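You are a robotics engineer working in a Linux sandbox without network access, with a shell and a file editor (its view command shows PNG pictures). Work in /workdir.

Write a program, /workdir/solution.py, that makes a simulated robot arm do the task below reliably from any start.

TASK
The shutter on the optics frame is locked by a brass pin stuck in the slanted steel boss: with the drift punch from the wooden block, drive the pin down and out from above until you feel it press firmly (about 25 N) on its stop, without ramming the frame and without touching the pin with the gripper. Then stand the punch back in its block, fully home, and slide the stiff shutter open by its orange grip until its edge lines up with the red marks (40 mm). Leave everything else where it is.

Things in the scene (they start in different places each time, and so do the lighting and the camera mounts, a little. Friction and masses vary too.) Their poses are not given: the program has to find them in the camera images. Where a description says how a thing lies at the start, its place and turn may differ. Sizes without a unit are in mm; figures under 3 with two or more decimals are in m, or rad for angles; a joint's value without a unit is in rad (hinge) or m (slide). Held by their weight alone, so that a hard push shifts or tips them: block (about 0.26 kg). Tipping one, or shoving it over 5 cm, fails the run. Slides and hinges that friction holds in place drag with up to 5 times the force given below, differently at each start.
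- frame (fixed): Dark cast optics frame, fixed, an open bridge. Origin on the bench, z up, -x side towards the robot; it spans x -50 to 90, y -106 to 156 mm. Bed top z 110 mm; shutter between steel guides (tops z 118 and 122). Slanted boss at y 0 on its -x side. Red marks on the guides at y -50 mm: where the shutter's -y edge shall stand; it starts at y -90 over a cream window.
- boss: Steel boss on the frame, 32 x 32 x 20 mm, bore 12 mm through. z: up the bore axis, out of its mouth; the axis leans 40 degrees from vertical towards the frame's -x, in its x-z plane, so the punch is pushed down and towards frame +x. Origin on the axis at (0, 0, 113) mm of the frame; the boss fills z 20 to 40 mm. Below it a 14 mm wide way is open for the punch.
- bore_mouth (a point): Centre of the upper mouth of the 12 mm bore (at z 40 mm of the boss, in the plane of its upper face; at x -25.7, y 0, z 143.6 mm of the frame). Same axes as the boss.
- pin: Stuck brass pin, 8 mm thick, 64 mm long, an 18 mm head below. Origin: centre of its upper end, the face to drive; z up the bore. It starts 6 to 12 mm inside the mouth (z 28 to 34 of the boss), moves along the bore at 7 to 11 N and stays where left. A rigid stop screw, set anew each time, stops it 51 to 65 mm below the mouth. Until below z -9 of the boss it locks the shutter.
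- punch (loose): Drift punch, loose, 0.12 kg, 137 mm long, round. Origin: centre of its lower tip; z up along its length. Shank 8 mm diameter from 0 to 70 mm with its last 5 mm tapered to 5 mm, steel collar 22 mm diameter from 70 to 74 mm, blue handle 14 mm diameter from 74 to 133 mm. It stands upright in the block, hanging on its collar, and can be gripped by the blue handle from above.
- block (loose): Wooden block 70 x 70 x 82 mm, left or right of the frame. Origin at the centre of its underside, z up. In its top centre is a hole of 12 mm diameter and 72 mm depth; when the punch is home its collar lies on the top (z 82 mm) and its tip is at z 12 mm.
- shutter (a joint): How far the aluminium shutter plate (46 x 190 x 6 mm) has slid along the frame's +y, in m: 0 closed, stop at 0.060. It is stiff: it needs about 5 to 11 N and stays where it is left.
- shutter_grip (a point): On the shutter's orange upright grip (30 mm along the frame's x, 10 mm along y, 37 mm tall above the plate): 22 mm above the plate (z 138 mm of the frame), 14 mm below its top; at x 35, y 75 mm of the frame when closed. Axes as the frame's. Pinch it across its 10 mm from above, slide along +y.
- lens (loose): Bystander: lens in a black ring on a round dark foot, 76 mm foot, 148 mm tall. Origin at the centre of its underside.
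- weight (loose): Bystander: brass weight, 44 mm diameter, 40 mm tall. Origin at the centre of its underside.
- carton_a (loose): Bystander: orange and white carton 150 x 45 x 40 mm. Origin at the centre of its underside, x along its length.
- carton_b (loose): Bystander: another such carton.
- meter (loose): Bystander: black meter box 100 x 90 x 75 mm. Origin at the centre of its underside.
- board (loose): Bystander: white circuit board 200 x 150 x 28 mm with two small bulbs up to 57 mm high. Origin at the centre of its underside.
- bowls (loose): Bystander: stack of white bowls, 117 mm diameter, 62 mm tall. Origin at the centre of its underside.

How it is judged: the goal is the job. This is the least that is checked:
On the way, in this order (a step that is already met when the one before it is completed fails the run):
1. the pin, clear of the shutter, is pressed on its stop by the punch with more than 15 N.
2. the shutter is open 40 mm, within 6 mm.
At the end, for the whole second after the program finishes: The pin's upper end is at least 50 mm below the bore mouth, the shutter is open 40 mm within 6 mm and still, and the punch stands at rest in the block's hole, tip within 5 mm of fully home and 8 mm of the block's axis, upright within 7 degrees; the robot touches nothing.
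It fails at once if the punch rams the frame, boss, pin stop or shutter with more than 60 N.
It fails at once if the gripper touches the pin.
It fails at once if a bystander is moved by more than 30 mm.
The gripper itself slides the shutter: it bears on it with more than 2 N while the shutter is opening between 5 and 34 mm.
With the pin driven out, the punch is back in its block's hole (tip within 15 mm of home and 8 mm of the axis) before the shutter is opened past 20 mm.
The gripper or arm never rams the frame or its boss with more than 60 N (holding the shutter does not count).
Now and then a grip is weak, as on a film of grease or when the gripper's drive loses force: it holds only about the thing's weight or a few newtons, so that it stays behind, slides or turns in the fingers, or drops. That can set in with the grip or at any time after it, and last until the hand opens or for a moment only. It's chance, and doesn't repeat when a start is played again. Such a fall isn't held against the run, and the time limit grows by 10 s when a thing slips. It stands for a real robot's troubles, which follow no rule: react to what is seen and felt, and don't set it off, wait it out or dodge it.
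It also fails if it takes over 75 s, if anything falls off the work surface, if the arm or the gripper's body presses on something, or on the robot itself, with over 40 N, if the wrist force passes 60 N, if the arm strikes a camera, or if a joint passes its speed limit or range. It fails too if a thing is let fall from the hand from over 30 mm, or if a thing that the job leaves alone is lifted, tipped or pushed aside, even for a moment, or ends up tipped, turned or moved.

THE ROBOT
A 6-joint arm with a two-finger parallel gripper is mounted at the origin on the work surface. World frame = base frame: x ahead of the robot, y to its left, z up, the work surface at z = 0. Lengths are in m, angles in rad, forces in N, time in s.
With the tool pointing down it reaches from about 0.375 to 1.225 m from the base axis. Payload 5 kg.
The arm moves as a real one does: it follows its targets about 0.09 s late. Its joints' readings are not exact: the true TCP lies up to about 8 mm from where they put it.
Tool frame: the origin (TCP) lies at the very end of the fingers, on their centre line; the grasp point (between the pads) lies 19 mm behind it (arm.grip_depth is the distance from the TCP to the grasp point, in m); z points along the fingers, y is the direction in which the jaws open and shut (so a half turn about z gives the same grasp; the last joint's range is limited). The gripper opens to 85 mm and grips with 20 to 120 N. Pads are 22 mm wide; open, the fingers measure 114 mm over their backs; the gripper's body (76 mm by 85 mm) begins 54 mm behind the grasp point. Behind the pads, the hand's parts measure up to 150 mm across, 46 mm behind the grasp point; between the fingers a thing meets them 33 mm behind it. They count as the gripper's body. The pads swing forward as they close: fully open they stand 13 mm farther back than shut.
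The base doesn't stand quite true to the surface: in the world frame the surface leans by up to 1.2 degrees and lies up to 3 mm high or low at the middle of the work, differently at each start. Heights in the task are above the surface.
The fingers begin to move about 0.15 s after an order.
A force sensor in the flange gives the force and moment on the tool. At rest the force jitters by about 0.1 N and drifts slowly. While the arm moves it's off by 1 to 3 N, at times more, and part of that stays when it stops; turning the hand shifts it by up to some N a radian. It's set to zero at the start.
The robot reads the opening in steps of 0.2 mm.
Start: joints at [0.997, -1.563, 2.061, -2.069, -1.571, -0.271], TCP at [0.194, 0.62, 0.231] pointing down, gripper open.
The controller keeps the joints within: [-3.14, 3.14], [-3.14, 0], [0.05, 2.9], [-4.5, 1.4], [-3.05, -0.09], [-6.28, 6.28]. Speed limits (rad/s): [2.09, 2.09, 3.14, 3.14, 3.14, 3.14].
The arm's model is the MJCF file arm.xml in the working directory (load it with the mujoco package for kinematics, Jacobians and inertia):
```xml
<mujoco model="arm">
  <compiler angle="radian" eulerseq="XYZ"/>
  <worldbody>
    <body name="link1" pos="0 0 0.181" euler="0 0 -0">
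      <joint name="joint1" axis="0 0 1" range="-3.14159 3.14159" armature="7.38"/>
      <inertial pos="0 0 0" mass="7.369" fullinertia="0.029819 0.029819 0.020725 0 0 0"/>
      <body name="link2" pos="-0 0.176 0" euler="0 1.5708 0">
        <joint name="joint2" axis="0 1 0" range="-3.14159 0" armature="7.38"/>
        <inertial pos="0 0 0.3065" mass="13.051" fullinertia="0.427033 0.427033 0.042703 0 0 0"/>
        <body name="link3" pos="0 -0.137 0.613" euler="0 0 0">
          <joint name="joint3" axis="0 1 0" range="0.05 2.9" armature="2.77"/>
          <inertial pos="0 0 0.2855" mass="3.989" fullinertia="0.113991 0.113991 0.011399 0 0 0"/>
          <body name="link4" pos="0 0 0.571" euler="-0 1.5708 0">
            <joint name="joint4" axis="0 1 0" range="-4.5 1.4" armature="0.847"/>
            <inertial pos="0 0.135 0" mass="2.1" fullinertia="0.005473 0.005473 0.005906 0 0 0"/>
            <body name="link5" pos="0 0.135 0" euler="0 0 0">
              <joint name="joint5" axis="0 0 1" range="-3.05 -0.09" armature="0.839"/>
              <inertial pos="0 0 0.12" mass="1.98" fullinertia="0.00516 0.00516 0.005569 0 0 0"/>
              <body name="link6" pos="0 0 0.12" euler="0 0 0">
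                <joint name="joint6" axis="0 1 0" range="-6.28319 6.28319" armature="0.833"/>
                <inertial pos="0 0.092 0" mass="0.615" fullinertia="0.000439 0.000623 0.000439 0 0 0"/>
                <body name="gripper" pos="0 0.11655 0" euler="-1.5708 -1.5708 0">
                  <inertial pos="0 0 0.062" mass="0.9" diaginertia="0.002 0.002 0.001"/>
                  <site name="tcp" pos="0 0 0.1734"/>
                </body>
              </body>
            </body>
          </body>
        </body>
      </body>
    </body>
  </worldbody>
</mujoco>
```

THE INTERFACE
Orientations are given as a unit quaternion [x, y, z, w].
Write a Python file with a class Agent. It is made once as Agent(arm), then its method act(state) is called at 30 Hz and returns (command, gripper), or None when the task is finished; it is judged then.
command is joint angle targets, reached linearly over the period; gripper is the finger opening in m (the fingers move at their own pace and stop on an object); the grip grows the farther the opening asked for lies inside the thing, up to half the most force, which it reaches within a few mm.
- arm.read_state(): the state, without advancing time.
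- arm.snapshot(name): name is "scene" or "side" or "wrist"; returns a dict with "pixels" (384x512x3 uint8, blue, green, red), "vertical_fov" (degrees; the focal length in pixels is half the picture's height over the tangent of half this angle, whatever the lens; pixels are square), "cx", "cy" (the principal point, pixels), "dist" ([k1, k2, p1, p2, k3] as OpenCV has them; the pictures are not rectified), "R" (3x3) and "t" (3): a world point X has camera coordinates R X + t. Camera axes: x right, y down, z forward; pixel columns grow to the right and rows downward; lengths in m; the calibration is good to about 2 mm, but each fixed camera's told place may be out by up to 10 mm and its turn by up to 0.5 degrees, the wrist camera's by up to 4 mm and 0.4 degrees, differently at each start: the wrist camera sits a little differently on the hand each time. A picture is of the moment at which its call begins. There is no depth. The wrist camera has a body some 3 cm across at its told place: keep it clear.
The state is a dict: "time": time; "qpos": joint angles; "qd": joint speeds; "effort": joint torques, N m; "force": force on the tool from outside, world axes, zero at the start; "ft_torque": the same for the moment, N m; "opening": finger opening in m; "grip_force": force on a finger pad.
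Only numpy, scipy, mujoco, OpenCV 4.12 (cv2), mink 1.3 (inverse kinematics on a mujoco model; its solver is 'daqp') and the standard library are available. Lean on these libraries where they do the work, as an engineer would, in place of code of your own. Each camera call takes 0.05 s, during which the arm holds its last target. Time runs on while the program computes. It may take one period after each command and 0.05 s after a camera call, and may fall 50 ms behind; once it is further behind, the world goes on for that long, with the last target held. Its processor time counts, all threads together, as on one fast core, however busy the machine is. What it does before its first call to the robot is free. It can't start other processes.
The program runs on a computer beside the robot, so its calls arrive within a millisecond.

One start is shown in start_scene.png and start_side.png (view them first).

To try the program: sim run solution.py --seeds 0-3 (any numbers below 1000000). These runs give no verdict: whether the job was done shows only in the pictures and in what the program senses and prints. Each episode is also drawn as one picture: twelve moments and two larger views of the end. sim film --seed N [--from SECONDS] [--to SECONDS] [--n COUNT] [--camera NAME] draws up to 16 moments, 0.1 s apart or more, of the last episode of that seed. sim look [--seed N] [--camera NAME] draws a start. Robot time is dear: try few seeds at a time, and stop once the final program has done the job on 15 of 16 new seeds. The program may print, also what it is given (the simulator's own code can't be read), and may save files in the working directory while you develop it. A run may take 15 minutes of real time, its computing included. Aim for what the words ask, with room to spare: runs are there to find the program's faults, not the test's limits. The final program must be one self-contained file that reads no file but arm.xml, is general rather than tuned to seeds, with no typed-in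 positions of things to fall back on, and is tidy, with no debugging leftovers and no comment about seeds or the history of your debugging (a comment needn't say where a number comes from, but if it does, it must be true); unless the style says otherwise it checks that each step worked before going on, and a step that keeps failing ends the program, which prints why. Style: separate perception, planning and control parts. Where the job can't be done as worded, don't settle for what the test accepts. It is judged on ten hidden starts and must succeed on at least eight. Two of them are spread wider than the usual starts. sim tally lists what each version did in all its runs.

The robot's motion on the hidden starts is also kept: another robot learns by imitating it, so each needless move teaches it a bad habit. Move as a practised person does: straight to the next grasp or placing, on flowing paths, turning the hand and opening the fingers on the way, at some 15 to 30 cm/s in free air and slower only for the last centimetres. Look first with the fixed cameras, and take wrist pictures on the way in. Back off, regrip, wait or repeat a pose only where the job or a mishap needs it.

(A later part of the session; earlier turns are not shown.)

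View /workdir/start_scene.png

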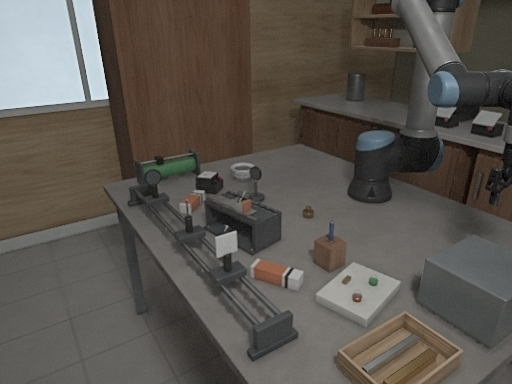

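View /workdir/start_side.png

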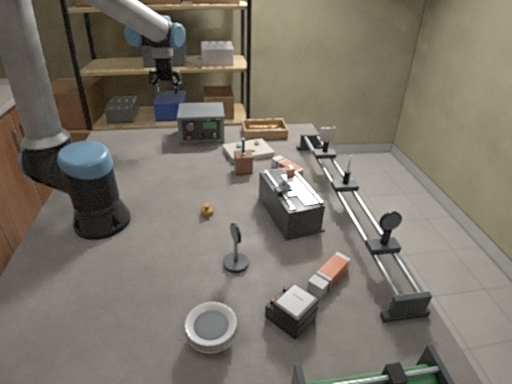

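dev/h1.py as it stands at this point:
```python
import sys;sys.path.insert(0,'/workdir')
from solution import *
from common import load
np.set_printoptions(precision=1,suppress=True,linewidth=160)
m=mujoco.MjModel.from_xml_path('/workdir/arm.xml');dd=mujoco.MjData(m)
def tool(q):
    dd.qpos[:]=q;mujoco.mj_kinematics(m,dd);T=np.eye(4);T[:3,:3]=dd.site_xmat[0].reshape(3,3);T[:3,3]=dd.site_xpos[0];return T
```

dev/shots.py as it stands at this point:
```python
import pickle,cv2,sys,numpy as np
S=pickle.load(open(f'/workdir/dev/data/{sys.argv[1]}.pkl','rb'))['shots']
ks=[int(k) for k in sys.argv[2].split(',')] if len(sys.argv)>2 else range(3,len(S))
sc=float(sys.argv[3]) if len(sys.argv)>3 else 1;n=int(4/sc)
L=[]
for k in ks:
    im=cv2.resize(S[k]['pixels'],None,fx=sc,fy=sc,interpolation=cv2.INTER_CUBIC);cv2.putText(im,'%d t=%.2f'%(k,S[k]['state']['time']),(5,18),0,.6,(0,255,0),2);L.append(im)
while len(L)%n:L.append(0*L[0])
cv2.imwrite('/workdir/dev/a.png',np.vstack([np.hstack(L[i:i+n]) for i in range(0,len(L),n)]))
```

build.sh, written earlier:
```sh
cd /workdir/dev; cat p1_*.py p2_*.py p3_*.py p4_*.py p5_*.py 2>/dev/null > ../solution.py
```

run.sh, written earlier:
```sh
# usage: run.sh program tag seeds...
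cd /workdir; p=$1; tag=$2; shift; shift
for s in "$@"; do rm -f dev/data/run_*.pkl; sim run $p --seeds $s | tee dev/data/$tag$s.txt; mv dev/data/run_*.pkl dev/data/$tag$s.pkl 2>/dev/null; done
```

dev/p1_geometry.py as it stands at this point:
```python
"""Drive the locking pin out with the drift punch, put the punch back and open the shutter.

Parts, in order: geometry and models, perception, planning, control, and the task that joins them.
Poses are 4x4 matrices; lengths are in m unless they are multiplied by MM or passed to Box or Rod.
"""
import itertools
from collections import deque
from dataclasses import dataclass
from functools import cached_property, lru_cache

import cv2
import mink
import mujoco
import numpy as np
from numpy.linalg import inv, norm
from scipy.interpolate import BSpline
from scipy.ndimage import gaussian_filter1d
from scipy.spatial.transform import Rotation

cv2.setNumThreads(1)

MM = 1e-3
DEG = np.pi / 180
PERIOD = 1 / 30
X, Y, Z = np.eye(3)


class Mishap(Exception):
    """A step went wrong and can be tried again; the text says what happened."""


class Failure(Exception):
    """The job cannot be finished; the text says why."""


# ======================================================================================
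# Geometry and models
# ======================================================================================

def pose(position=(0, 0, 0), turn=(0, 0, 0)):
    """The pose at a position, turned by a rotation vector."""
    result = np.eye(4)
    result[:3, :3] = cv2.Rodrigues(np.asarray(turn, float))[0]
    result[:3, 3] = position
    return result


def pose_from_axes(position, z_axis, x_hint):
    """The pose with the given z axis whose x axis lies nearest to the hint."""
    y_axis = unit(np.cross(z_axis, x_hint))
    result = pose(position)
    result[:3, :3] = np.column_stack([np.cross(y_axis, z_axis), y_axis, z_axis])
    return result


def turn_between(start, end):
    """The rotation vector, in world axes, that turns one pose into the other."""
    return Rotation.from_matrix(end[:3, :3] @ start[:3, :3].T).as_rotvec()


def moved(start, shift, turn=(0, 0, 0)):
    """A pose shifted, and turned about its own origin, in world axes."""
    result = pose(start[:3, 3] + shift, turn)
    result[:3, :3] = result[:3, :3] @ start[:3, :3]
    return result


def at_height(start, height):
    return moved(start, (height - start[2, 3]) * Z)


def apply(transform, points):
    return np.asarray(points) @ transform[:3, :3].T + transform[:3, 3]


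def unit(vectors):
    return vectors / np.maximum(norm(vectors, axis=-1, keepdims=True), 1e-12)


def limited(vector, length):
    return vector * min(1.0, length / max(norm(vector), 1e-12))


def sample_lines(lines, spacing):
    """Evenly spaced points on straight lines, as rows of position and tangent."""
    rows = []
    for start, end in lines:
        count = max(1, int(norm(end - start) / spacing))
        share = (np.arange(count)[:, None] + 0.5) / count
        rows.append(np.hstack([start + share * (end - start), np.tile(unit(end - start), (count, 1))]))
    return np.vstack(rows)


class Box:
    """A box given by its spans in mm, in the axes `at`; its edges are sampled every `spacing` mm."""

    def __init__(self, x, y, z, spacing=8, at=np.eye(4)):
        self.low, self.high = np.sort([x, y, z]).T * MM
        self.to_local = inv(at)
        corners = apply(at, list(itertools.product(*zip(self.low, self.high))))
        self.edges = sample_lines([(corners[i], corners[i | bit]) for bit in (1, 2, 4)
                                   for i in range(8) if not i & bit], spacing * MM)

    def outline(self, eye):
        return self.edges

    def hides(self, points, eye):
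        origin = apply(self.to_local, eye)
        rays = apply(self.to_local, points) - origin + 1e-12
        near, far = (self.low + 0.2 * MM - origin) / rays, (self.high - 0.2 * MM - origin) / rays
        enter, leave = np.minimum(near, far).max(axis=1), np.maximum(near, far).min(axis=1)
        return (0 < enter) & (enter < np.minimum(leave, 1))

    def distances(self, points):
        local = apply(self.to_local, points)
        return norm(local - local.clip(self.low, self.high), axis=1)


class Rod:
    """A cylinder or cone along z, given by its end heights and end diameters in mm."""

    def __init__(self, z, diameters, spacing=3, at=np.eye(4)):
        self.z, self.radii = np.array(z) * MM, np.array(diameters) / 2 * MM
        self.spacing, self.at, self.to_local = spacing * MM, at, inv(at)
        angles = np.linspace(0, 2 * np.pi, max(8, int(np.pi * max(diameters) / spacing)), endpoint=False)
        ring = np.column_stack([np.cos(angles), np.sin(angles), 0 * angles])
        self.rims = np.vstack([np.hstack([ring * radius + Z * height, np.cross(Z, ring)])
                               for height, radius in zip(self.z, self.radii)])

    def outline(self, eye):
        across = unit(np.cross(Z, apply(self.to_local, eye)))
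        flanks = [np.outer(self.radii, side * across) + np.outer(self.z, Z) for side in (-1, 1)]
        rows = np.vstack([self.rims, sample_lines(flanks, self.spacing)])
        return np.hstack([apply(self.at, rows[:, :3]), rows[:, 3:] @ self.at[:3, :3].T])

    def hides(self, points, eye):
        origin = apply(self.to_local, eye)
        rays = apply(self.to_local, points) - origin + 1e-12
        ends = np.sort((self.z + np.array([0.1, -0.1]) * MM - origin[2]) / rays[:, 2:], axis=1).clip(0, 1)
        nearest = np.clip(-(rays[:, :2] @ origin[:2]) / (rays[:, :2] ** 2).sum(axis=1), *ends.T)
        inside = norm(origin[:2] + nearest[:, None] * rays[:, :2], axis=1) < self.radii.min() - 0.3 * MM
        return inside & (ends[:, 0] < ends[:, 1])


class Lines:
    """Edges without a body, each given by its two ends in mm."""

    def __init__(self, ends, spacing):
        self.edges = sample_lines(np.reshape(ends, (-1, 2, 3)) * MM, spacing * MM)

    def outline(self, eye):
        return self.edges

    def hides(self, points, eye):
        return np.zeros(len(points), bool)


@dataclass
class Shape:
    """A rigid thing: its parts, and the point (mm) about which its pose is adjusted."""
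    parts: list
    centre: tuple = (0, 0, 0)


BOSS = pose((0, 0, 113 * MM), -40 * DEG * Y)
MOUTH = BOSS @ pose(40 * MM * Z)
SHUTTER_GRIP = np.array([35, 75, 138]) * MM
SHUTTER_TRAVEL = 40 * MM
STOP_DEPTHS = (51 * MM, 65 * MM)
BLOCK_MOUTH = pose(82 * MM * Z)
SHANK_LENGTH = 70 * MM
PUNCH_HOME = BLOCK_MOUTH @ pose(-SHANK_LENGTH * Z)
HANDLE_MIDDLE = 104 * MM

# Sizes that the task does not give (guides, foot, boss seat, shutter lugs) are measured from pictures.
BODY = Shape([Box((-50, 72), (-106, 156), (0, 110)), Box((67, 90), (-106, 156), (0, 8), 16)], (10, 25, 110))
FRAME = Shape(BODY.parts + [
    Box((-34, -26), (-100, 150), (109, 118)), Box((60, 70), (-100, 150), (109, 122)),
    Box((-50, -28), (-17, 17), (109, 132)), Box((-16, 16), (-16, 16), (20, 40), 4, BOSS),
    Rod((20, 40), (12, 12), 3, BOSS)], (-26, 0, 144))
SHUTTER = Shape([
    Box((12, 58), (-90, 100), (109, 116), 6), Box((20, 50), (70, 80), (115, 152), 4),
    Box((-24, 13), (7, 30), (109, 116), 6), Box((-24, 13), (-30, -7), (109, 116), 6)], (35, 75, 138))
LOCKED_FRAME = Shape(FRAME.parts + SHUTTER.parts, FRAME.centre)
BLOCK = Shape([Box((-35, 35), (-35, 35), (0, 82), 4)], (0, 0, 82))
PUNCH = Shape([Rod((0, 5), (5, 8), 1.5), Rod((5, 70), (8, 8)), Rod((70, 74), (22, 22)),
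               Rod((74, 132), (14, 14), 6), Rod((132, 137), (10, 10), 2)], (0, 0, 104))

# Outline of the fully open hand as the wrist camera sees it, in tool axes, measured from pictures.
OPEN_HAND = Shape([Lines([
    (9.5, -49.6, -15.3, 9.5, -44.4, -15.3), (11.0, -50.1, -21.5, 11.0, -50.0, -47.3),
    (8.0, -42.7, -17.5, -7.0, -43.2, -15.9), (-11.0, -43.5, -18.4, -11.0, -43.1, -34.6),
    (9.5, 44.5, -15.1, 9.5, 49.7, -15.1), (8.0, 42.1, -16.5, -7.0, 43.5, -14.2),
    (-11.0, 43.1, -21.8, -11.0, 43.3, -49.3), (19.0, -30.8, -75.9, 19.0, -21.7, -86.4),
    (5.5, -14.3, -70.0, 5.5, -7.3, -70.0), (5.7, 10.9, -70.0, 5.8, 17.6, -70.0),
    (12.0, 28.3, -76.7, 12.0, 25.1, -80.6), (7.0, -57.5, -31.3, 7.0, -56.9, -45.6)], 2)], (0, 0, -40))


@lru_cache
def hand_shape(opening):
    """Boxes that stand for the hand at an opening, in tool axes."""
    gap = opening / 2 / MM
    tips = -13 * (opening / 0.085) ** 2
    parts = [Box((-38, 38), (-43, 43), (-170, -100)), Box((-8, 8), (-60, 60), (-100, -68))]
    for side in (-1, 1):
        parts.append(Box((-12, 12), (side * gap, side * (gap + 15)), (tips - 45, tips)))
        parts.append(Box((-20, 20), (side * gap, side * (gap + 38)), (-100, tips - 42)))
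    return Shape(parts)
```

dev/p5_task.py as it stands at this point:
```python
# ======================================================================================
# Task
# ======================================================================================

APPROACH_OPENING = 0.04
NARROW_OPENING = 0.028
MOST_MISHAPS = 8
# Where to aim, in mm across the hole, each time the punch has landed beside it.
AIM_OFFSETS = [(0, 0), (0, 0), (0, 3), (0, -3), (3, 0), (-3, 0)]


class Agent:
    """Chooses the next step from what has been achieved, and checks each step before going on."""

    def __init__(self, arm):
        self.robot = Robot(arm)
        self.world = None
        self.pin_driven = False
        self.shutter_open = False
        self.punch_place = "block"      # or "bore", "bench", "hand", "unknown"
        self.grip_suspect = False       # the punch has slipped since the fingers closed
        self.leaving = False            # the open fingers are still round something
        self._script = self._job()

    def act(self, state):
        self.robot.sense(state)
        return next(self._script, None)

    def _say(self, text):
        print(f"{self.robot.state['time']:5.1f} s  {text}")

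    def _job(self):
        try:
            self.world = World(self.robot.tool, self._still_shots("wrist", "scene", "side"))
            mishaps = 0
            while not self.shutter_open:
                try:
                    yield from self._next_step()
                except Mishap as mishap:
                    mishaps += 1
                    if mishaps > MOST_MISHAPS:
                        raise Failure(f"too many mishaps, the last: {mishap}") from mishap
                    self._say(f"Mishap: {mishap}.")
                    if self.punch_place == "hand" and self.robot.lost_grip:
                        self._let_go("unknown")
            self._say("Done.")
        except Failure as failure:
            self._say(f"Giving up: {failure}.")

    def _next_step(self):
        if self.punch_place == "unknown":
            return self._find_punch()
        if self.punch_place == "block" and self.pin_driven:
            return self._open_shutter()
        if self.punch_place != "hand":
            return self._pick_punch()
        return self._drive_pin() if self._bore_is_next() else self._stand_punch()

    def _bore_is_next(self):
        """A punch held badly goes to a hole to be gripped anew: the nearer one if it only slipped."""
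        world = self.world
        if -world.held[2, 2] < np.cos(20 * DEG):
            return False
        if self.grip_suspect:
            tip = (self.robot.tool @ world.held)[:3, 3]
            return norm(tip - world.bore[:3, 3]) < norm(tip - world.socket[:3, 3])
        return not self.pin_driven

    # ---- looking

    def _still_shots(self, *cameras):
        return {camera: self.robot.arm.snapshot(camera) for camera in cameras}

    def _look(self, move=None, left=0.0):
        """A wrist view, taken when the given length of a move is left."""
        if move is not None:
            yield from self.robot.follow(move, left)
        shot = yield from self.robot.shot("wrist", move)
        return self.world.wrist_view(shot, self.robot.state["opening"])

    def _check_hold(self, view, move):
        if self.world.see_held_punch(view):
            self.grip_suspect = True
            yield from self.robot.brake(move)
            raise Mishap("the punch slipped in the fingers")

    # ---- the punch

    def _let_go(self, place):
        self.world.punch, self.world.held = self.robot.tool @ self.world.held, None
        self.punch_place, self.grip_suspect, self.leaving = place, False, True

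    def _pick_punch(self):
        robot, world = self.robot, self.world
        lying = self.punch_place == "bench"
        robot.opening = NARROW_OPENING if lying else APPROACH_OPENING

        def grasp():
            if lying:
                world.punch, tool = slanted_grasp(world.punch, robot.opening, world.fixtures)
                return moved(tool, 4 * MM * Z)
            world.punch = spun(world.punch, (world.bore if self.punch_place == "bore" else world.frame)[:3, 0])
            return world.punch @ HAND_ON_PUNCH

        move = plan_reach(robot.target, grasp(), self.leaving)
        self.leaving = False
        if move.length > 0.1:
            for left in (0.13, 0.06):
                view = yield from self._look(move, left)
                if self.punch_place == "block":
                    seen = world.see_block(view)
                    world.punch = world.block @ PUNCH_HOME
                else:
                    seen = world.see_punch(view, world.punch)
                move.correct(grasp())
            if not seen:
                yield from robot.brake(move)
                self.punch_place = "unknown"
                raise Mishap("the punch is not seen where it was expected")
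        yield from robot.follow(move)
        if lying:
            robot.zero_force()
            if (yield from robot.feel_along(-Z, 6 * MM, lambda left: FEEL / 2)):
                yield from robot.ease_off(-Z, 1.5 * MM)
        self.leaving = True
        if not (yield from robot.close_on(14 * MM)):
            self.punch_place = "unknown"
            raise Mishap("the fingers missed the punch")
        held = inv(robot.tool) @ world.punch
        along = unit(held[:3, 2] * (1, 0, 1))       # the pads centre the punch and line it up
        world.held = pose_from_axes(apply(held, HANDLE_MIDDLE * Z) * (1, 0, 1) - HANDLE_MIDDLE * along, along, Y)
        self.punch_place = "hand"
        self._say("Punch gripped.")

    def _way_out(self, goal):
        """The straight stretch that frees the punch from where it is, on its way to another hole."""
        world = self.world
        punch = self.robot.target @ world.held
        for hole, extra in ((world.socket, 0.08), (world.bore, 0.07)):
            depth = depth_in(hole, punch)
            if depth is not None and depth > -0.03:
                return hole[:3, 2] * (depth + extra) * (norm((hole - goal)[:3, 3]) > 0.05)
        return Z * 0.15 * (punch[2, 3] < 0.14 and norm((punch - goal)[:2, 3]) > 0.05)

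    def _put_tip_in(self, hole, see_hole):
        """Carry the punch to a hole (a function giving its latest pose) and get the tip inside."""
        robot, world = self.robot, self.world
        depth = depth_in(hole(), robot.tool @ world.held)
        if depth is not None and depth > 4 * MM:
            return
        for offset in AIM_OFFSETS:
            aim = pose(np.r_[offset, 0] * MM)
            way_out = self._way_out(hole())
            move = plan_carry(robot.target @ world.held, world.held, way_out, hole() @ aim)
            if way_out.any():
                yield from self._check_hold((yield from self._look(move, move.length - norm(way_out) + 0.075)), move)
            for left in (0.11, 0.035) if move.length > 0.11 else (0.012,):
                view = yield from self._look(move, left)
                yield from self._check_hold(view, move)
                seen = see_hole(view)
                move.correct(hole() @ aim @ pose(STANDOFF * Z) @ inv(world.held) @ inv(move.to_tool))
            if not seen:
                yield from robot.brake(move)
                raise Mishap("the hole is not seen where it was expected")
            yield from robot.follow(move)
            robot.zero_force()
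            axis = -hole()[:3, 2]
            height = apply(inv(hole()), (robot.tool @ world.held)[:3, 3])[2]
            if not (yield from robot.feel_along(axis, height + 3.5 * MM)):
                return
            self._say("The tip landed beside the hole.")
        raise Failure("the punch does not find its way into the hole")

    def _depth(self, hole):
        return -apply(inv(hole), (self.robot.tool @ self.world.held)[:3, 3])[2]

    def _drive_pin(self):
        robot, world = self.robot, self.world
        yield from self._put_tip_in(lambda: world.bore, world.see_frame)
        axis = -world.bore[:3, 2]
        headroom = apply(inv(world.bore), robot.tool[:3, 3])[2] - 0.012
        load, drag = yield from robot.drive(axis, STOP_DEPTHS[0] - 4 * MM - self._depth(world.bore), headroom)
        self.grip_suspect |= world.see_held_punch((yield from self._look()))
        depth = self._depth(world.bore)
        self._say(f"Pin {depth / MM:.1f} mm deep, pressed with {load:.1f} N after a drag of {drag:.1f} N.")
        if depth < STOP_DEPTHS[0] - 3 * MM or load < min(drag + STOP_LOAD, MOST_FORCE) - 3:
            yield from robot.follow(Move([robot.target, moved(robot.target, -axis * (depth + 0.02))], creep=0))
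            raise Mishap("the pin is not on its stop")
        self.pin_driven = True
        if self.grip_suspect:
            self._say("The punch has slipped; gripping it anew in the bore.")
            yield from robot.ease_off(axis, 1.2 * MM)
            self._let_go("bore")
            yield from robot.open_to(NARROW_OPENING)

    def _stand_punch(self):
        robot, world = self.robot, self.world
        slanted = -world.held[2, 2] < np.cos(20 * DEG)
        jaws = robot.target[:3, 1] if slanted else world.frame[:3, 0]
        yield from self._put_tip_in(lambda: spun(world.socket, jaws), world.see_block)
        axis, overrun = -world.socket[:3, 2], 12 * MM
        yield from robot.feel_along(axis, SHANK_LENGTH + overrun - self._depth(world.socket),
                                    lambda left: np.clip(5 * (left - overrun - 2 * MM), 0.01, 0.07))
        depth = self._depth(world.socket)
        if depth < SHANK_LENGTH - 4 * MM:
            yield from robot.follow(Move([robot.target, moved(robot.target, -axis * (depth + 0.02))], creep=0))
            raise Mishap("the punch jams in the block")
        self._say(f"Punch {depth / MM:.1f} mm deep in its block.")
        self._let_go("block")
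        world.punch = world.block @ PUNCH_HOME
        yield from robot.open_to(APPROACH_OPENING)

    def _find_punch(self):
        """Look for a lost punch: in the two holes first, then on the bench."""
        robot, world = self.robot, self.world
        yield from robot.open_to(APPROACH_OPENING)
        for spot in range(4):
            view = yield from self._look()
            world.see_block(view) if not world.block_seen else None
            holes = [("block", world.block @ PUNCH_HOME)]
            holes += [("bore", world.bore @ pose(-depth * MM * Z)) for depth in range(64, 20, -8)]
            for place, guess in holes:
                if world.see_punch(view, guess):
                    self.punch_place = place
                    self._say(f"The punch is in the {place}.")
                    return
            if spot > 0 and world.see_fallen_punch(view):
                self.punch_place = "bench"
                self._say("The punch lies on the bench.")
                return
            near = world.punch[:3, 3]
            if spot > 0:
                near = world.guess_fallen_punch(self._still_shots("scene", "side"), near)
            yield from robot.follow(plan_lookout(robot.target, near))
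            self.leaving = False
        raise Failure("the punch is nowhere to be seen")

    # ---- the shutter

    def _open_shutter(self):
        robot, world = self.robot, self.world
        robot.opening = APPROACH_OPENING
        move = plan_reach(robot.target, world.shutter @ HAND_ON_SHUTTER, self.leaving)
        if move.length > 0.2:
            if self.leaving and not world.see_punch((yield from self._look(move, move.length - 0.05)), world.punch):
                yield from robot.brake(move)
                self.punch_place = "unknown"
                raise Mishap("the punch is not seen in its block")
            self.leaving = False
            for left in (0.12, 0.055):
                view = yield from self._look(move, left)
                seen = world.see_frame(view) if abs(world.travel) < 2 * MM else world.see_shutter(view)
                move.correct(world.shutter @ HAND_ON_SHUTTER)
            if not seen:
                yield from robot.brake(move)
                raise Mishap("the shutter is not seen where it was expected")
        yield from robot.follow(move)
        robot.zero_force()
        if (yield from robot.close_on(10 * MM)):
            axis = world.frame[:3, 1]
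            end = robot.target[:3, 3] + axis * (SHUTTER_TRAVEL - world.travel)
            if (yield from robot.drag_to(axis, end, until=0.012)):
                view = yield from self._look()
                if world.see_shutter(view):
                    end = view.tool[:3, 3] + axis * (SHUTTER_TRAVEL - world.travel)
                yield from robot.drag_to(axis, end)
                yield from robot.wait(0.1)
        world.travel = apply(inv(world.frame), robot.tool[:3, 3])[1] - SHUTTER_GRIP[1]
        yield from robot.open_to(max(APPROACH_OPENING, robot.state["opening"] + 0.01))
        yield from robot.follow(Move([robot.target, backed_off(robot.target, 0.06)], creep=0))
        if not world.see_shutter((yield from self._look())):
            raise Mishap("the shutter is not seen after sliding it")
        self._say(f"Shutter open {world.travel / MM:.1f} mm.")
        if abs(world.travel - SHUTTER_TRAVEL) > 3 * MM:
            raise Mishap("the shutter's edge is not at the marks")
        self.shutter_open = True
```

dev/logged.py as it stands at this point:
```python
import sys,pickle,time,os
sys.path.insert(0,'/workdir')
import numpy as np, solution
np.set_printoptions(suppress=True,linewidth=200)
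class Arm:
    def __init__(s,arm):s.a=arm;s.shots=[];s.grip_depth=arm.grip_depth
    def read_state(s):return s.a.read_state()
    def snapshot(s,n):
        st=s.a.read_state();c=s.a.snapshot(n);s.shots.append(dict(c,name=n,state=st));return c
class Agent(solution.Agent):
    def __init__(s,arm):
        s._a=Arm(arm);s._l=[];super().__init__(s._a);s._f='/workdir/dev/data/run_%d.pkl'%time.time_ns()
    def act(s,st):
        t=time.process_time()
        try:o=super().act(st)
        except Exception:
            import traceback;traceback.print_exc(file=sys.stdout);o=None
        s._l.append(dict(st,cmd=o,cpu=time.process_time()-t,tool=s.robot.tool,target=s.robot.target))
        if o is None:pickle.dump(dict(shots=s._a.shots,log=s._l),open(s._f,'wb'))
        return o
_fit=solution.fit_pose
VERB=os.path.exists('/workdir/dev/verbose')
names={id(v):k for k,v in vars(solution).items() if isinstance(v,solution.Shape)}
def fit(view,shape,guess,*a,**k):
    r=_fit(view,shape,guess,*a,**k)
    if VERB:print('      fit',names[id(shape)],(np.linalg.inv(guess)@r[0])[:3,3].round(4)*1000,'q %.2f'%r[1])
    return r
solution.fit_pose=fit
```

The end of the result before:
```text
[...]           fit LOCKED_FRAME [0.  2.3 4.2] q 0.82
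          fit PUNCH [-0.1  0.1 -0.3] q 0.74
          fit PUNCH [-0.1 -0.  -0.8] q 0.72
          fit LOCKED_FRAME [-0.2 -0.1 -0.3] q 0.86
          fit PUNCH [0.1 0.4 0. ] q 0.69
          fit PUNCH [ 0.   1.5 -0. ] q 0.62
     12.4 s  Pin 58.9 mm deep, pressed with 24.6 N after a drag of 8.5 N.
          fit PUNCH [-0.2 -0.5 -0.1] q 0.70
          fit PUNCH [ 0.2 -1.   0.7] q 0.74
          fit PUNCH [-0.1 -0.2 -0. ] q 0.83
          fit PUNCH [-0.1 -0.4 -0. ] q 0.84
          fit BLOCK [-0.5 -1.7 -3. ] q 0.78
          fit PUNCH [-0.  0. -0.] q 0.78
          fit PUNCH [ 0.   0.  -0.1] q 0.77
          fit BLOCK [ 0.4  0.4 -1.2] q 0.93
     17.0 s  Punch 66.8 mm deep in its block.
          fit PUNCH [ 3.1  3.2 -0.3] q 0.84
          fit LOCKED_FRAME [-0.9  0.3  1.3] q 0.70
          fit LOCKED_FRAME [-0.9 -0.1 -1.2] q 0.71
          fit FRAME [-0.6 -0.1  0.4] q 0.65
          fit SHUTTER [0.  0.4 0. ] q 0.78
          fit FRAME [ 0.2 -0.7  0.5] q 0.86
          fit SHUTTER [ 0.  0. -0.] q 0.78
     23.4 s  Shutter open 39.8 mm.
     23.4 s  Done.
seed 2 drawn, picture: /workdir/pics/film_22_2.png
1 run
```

```bash
cd /workdir/dev; cat > t3.py <<'E'
from h1 import *
import pickle
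O=[]
for tag,ks in(('r1',(5,6,7,8)),('r2',(5,7,8,11))):
  S=pickle.load(open(f'data/{tag}.pkl','rb'))['shots']
  told=inv(tool(S[0]['state']['qpos']))@camera_pose(S[0]);M,_=calibrate_mount(S[0],told);H=inv(HAND_ON_PUNCH);R=[]
  for k in ks:
    v=View(S[k],M,[(hand_shape(.0126),np.eye(4))])
    f,sc=search_pose(v,PUNCH,H@pose(-15*MM*Z),shift_grid(0,6,31,step=1.5),[a*DEG*X for a in range(-36,37,4)],(),punch_scores)
    print(tag,k,(f-H)[:3,3]/MM,turn_between(H,f)/DEG,sc,punch_scores(v,PUNCH,H,shift_grid()),edge_scores(v,PUNCH,H,shift_grid()),edge_scores(v,PUNCH,f,shift_grid()))
    im=cv2.resize(S[k]['pixels'][180:330,255:345],None,fx=5,fy=5,interpolation=cv2.INTER_CUBIC)
    for h,c in((H,(0,255,0)),(f,(0,0,255))):
      for p in v.edges(PUNCH,h)[1]:cv2.circle(im,tuple(np.round((p-[255,180])*5+2).astype(int)),1,c,-1)
    R.append(im)
  O.append(np.hstack(R))
cv2.imwrite('b.png',np.vstack(O))
E
python t3.py; python shots.py r2
```

View /workdir/dev/b.png

View /workdir/dev/a.png

```text
r1 5 [0.4 0.  3.2] [0. 4. 0.] 0.46371948106975924 [0.3] [0.3] [0.3]
r1 6 [12.6  0.  -0.7] [ 0. 12.  0.] 0.5827825503881819 [0.4] [0.3] [0.3]
r1 7 [ 0.   0.  -2.8] [0. 4. 0.] 0.6196730276427201 [0.4] [0.3] [0.4]
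r1 8 [6.7 0.  1.5] [0. 8. 0.] 0.5775735506455448 [0.3] [0.2] [0.3]
r2 5 [2.1 0.  6.1] [0. 4. 0.] 0.7609802343944592 [0.7] [0.2] [0.2]
r2 7 [0. 0. 0.] [0. 0. 0.] 0.8653701737735202 [0.8] [0.3] [0.3]
r2 8 [0.  0.  1.5] [0. 0. 0.] 0.7126437210211989 [0.7] [0.1] [0.1]
r2 11 [0. 0. 0.] [0. 0. 0.] 0.8046952034366125 [0.8] [0.3] [0.3]
```

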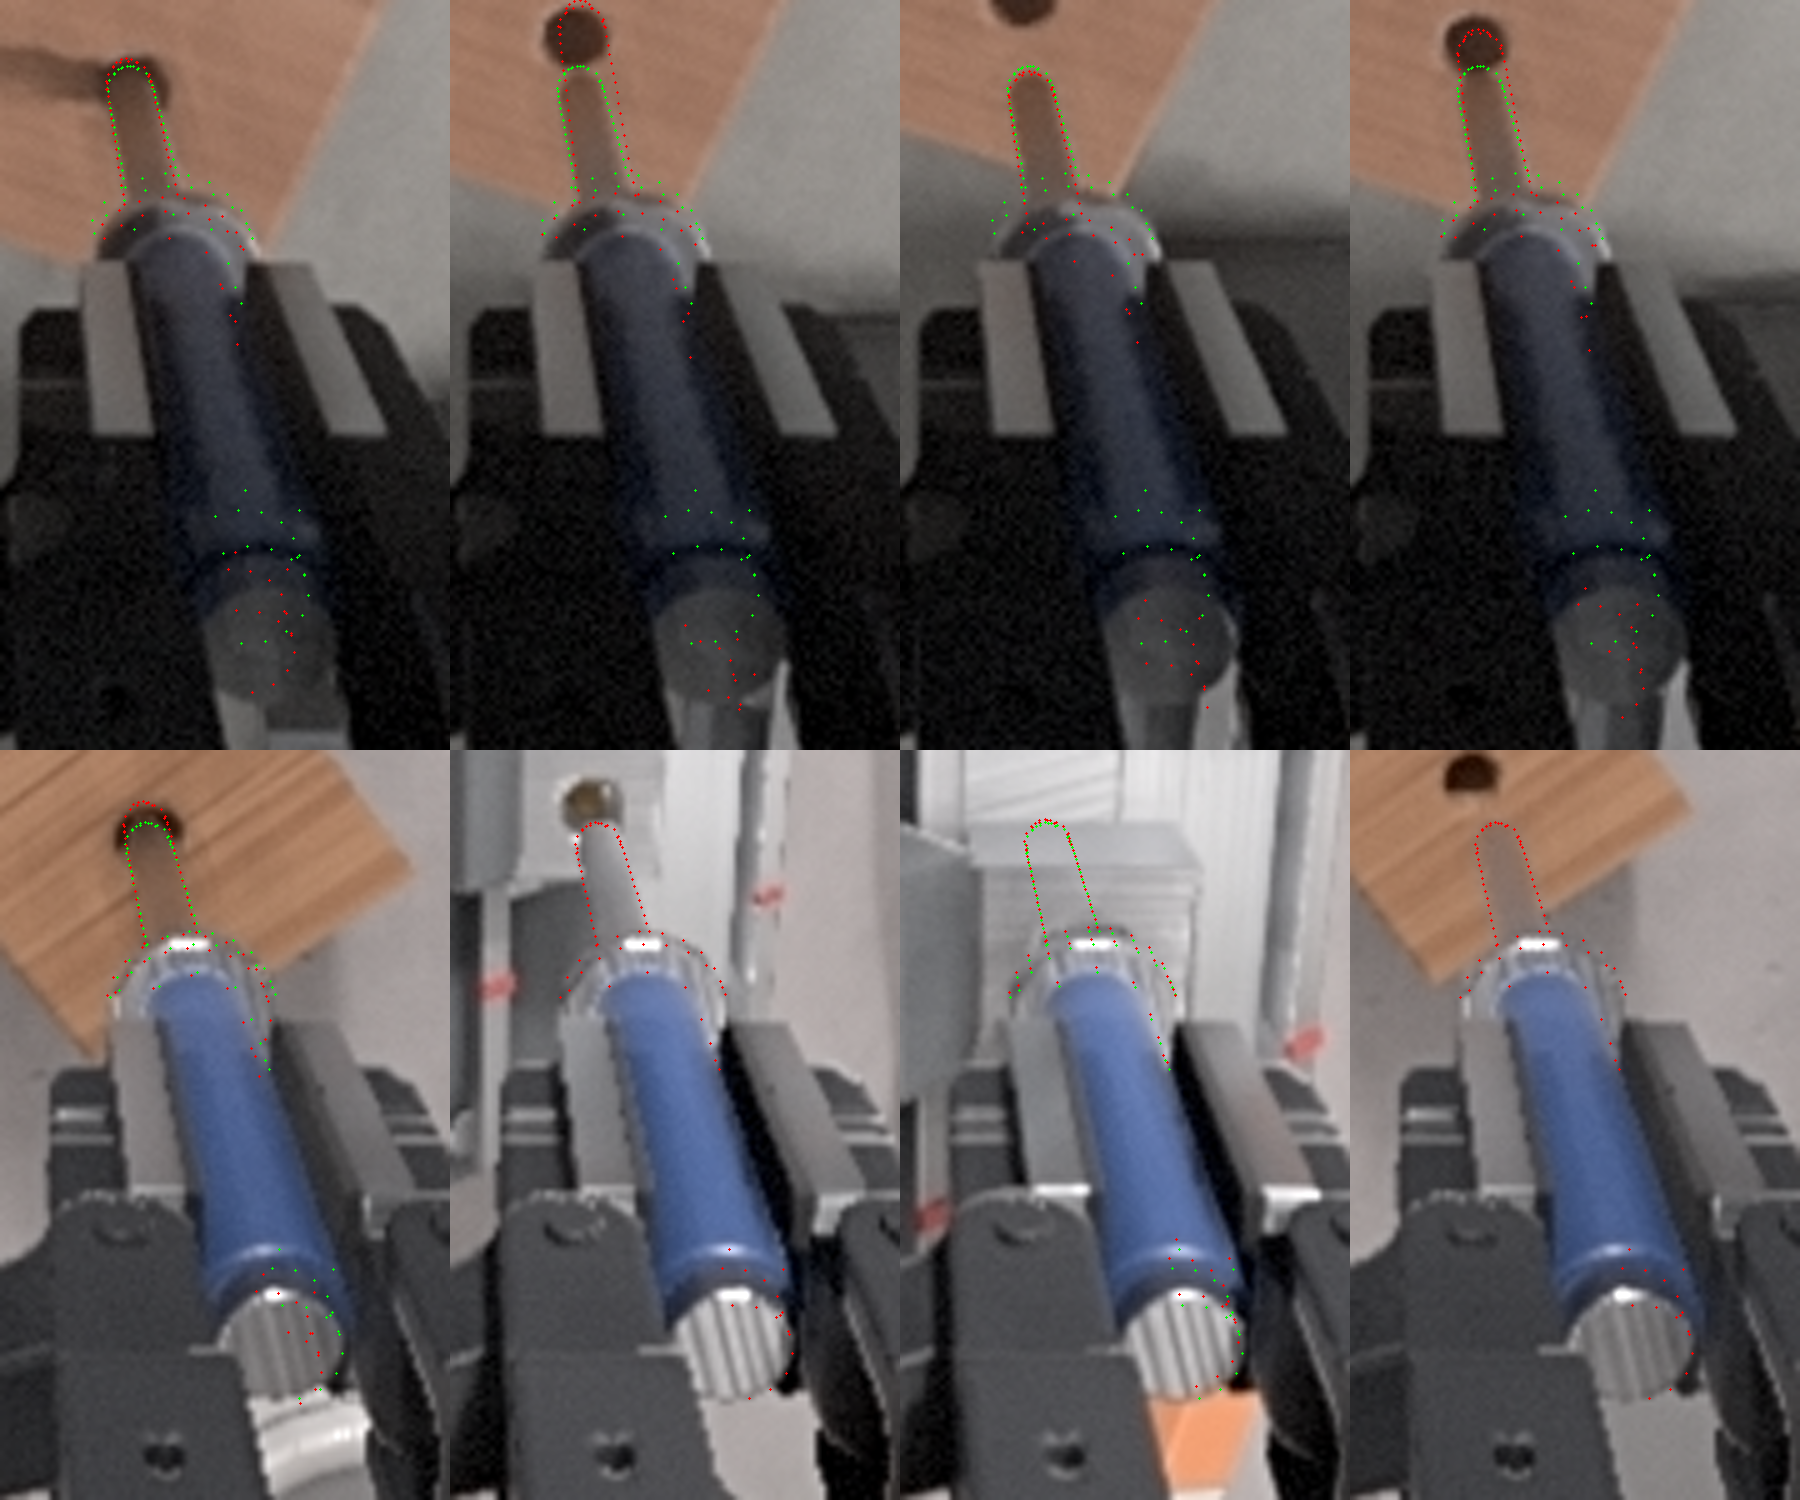

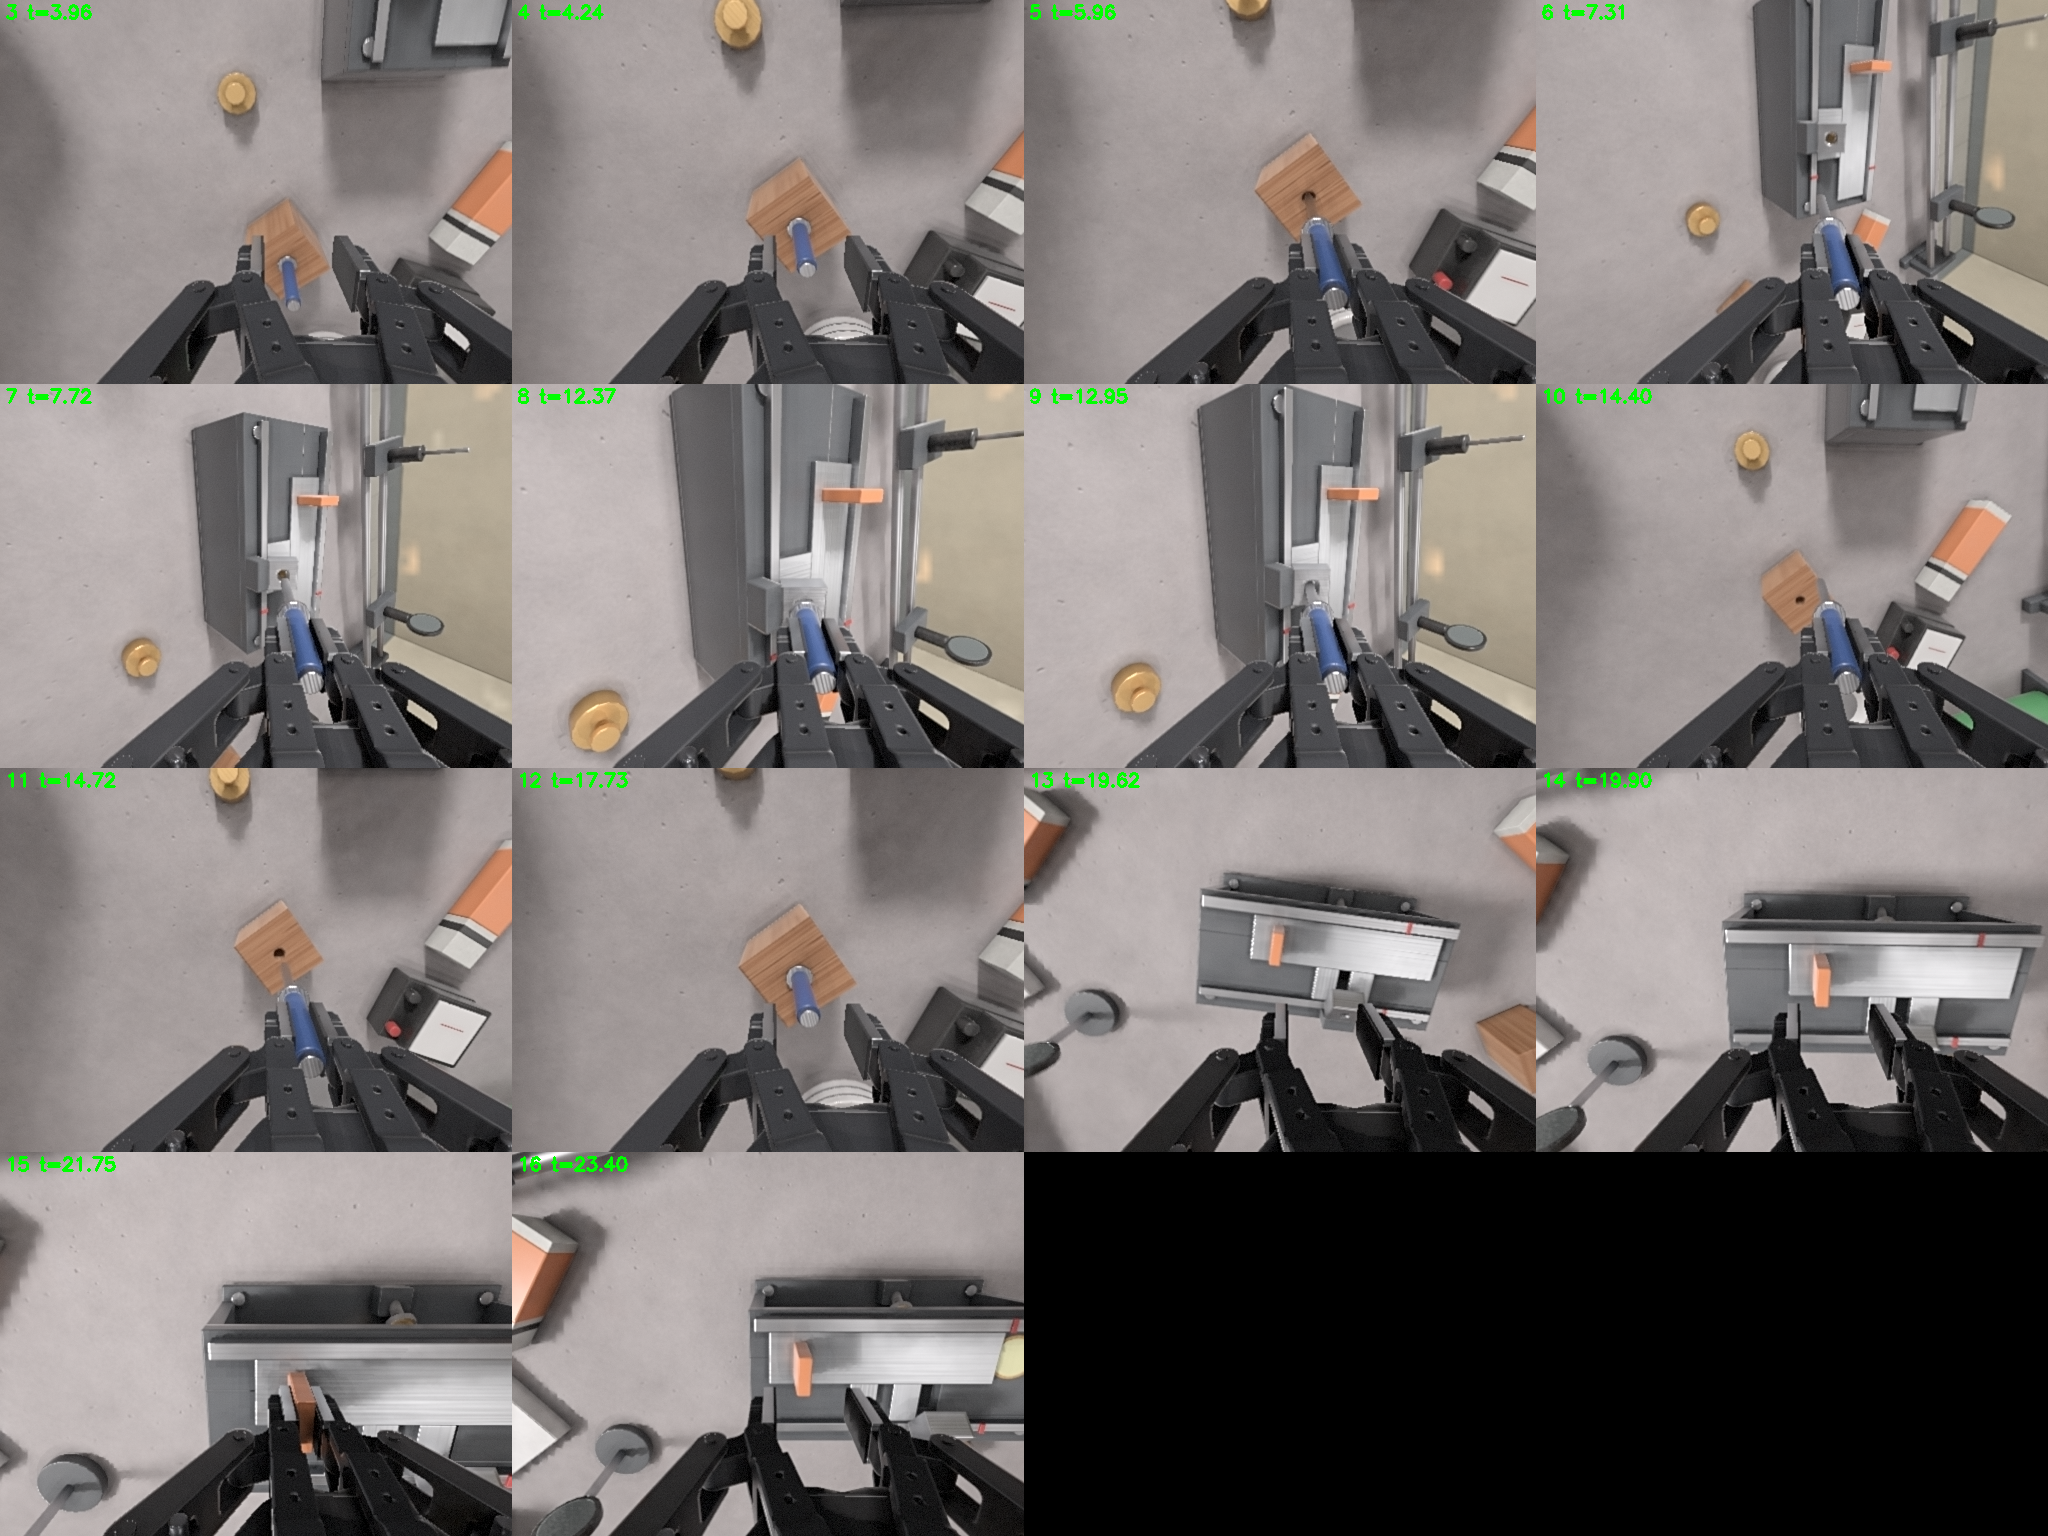

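```bash
cd /workdir/dev; rm verbose; python - <<'E'
s=open('p1_geometry.py').read()
a=s.index('        parts.append(Box((-12, 12)');b=s.index('    return Shape(parts)')
s=s[:a]+'''        parts.append(Box((-11, 11), (side * gap, side * (gap + 15)), (tips - 40, tips)))
        parts.append(Box((-12, 12), (side * (gap + 4), side * (gap + 36)), (-100, tips - 40)))
        parts.append(Box((-20, 20), (side * gap, side * (gap + 25)), (-100, tips - 64)))
'''+s[b:]
open('p1_geometry.py','w').write(s)
s=open('p5_task.py').read()
s=s.replace('''        self.punch_place = "hand"
''','''        world.see_held_punch((yield from self._look()))
        self.punch_place = "hand"
''').replace("for left in (0.13, 0.06):","for left in (0.17, 0.09, 0.03):")
open('p5_task.py','w').write(s)
E
sh build.sh; cat > collect.py <<'E'
import sys;sys.path.insert(0,'/workdir/dev')
from logged import *
solution.World.see_held_punch=lambda s,v:False
E
cat >> logged.py <<'E'
import copy
CALLS=[]
def _wrap(n):
    f=getattr(solution.World,n)
    def g(s,view,*a):
        pre=copy.deepcopy(s.__dict__);r=f(s,view,*a)
        CALLS.append(dict(name=n,shot=ARM[0].shots.__len__()-1,pre=pre,post=copy.deepcopy(s.__dict__),args=a,result=r));return r
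    setattr(solution.World,n,g)
def wrap_all():
    for n in dir(solution.World):
        if n.startswith('see_'):_wrap(n)
ARM=[]
E
sed -i 's/s._a=Arm(arm);s._l=\[\];/s._a=Arm(arm);ARM.append(s._a);wrap_all();s._l=[];/; s/dict(shots=s._a.shots,log=s._l)/dict(shots=s._a.shots,log=s._l,calls=CALLS)/' logged.py
sh run.sh dev/collect.py c 1 4 6 9 10 12 14 15 | grep -v "^1 run\|drawn"
```

```text
seed 1: ran (40.03 s, 0.16 s of it while the program computed)
  peaks (forces smoothed over 0.04 s; joint_speed as a share of its limit): {'wrist_N': 58.76, 'joint_speed': 0.65}
  printed:
      3.1 s  Punch gripped.
     10.6 s  Pin 61.8 mm deep, pressed with 25.1 N after a drag of 9.0 N.
     16.1 s  Mishap: the punch jams in the block.
     19.3 s  Mishap: the punch jams in the block.
     22.6 s  Mishap: the punch jams in the block.
     25.8 s  Mishap: the punch jams in the block.
     29.0 s  Mishap: the punch jams in the block.
     32.2 s  Mishap: the punch jams in the block.
     35.5 s  Mishap: the punch jams in the block.
     36.1 s  Mishap: the hole is not seen where it was expected.
     38.7 s  Giving up: too many mishaps, the last: the punch jams in the block.
seed 4: ran (21.48 s, 0.13 s of it while the program computed)
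  peaks (forces smoothed over 0.04 s; joint_speed as a share of its limit): {'wrist_N': 31.85, 'joint_speed': 0.51}
  printed:
      2.9 s  Punch gripped.
      9.1 s  Pin 52.7 mm deep, pressed with 25.1 N after a drag of 8.8 N.
     13.9 s  Punch 70.3 mm deep in its block.
     20.1 s  Shutter open 39.4 mm.
     20.1 s  Done.
seed 6: ran (23.49 s, 0.17 s of it while the program computed)
  peaks (forces smoothed over 0.04 s; joint_speed as a share of its limit): {'wrist_N': 27.4, 'joint_speed': 0.52}
  printed:
      3.6 s  Punch gripped.
     11.0 s  Pin 59.5 mm deep, pressed with 26.6 N after a drag of 9.1 N.
     15.9 s  Punch 67.1 mm deep in its block.
     22.1 s  Shutter open 38.8 mm.
     22.1 s  Done.
seed 9: ran (24.2 s, 0.15 s of it while the program computed)
  peaks (forces smoothed over 0.04 s; joint_speed as a share of its limit): {'wrist_N': 29.23, 'joint_speed': 0.44}
  printed:
      5.5 s  Punch gripped.
     11.8 s  Pin 55.7 mm deep, pressed with 26.3 N after a drag of 9.5 N.
     16.5 s  Punch 71.0 mm deep in its block.
     22.9 s  Shutter open 39.6 mm.
     22.9 s  Done.
seed 10: ran (22.36 s, 0.17 s of it while the program computed)
  peaks (forces smoothed over 0.04 s; joint_speed as a share of its limit): {'wrist_N': 30.87, 'joint_speed': 0.43}
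  printed:
      3.6 s  Punch gripped.
      9.7 s  Pin 51.6 mm deep, pressed with 25.7 N after a drag of 8.8 N.
     14.6 s  Punch 69.4 mm deep in its block.
     21.0 s  Shutter open 38.6 mm.
     21.0 s  Done.
seed 12: ran (22.72 s, 0.14 s of it while the program computed)
  peaks (forces smoothed over 0.04 s; joint_speed as a share of its limit): {'wrist_N': 29.6, 'joint_speed': 0.44}
  printed:
      3.6 s  Punch gripped.
     10.4 s  Pin 58.6 mm deep, pressed with 25.8 N after a drag of 8.5 N.
     15.2 s  Punch 71.3 mm deep in its block.
     21.4 s  Shutter open 38.9 mm.
     21.4 s  Done.
seed 14: ran (23.74 s, 0.16 s of it while the program computed)
  peaks (forces smoothed over 0.04 s; joint_speed as a share of its limit): {'wrist_N': 32.11, 'joint_speed': 0.63}
  printed:
      3.5 s  Punch gripped.
     11.4 s  Pin 65.1 mm deep, pressed with 25.2 N after a drag of 9.0 N.
     16.3 s  Punch 69.7 mm deep in its block.
     22.4 s  Shutter open 38.8 mm.
     22.4 s  Done.
seed 15: ran (25.04 s, 0.12 s of it while the program computed)
  peaks (forces smoothed over 0.04 s; joint_speed as a share of its limit): {'wrist_N': 29.25, 'joint_speed': 0.55}
  printed:
      4.9 s  Punch gripped.
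     12.1 s  Pin 59.2 mm deep, pressed with 26.7 N after a drag of 9.4 N.
     17.1 s  Punch 70.0 mm deep in its block.
     23.7 s  Shutter open 40.0 mm.
     23.7 s  Done.
```

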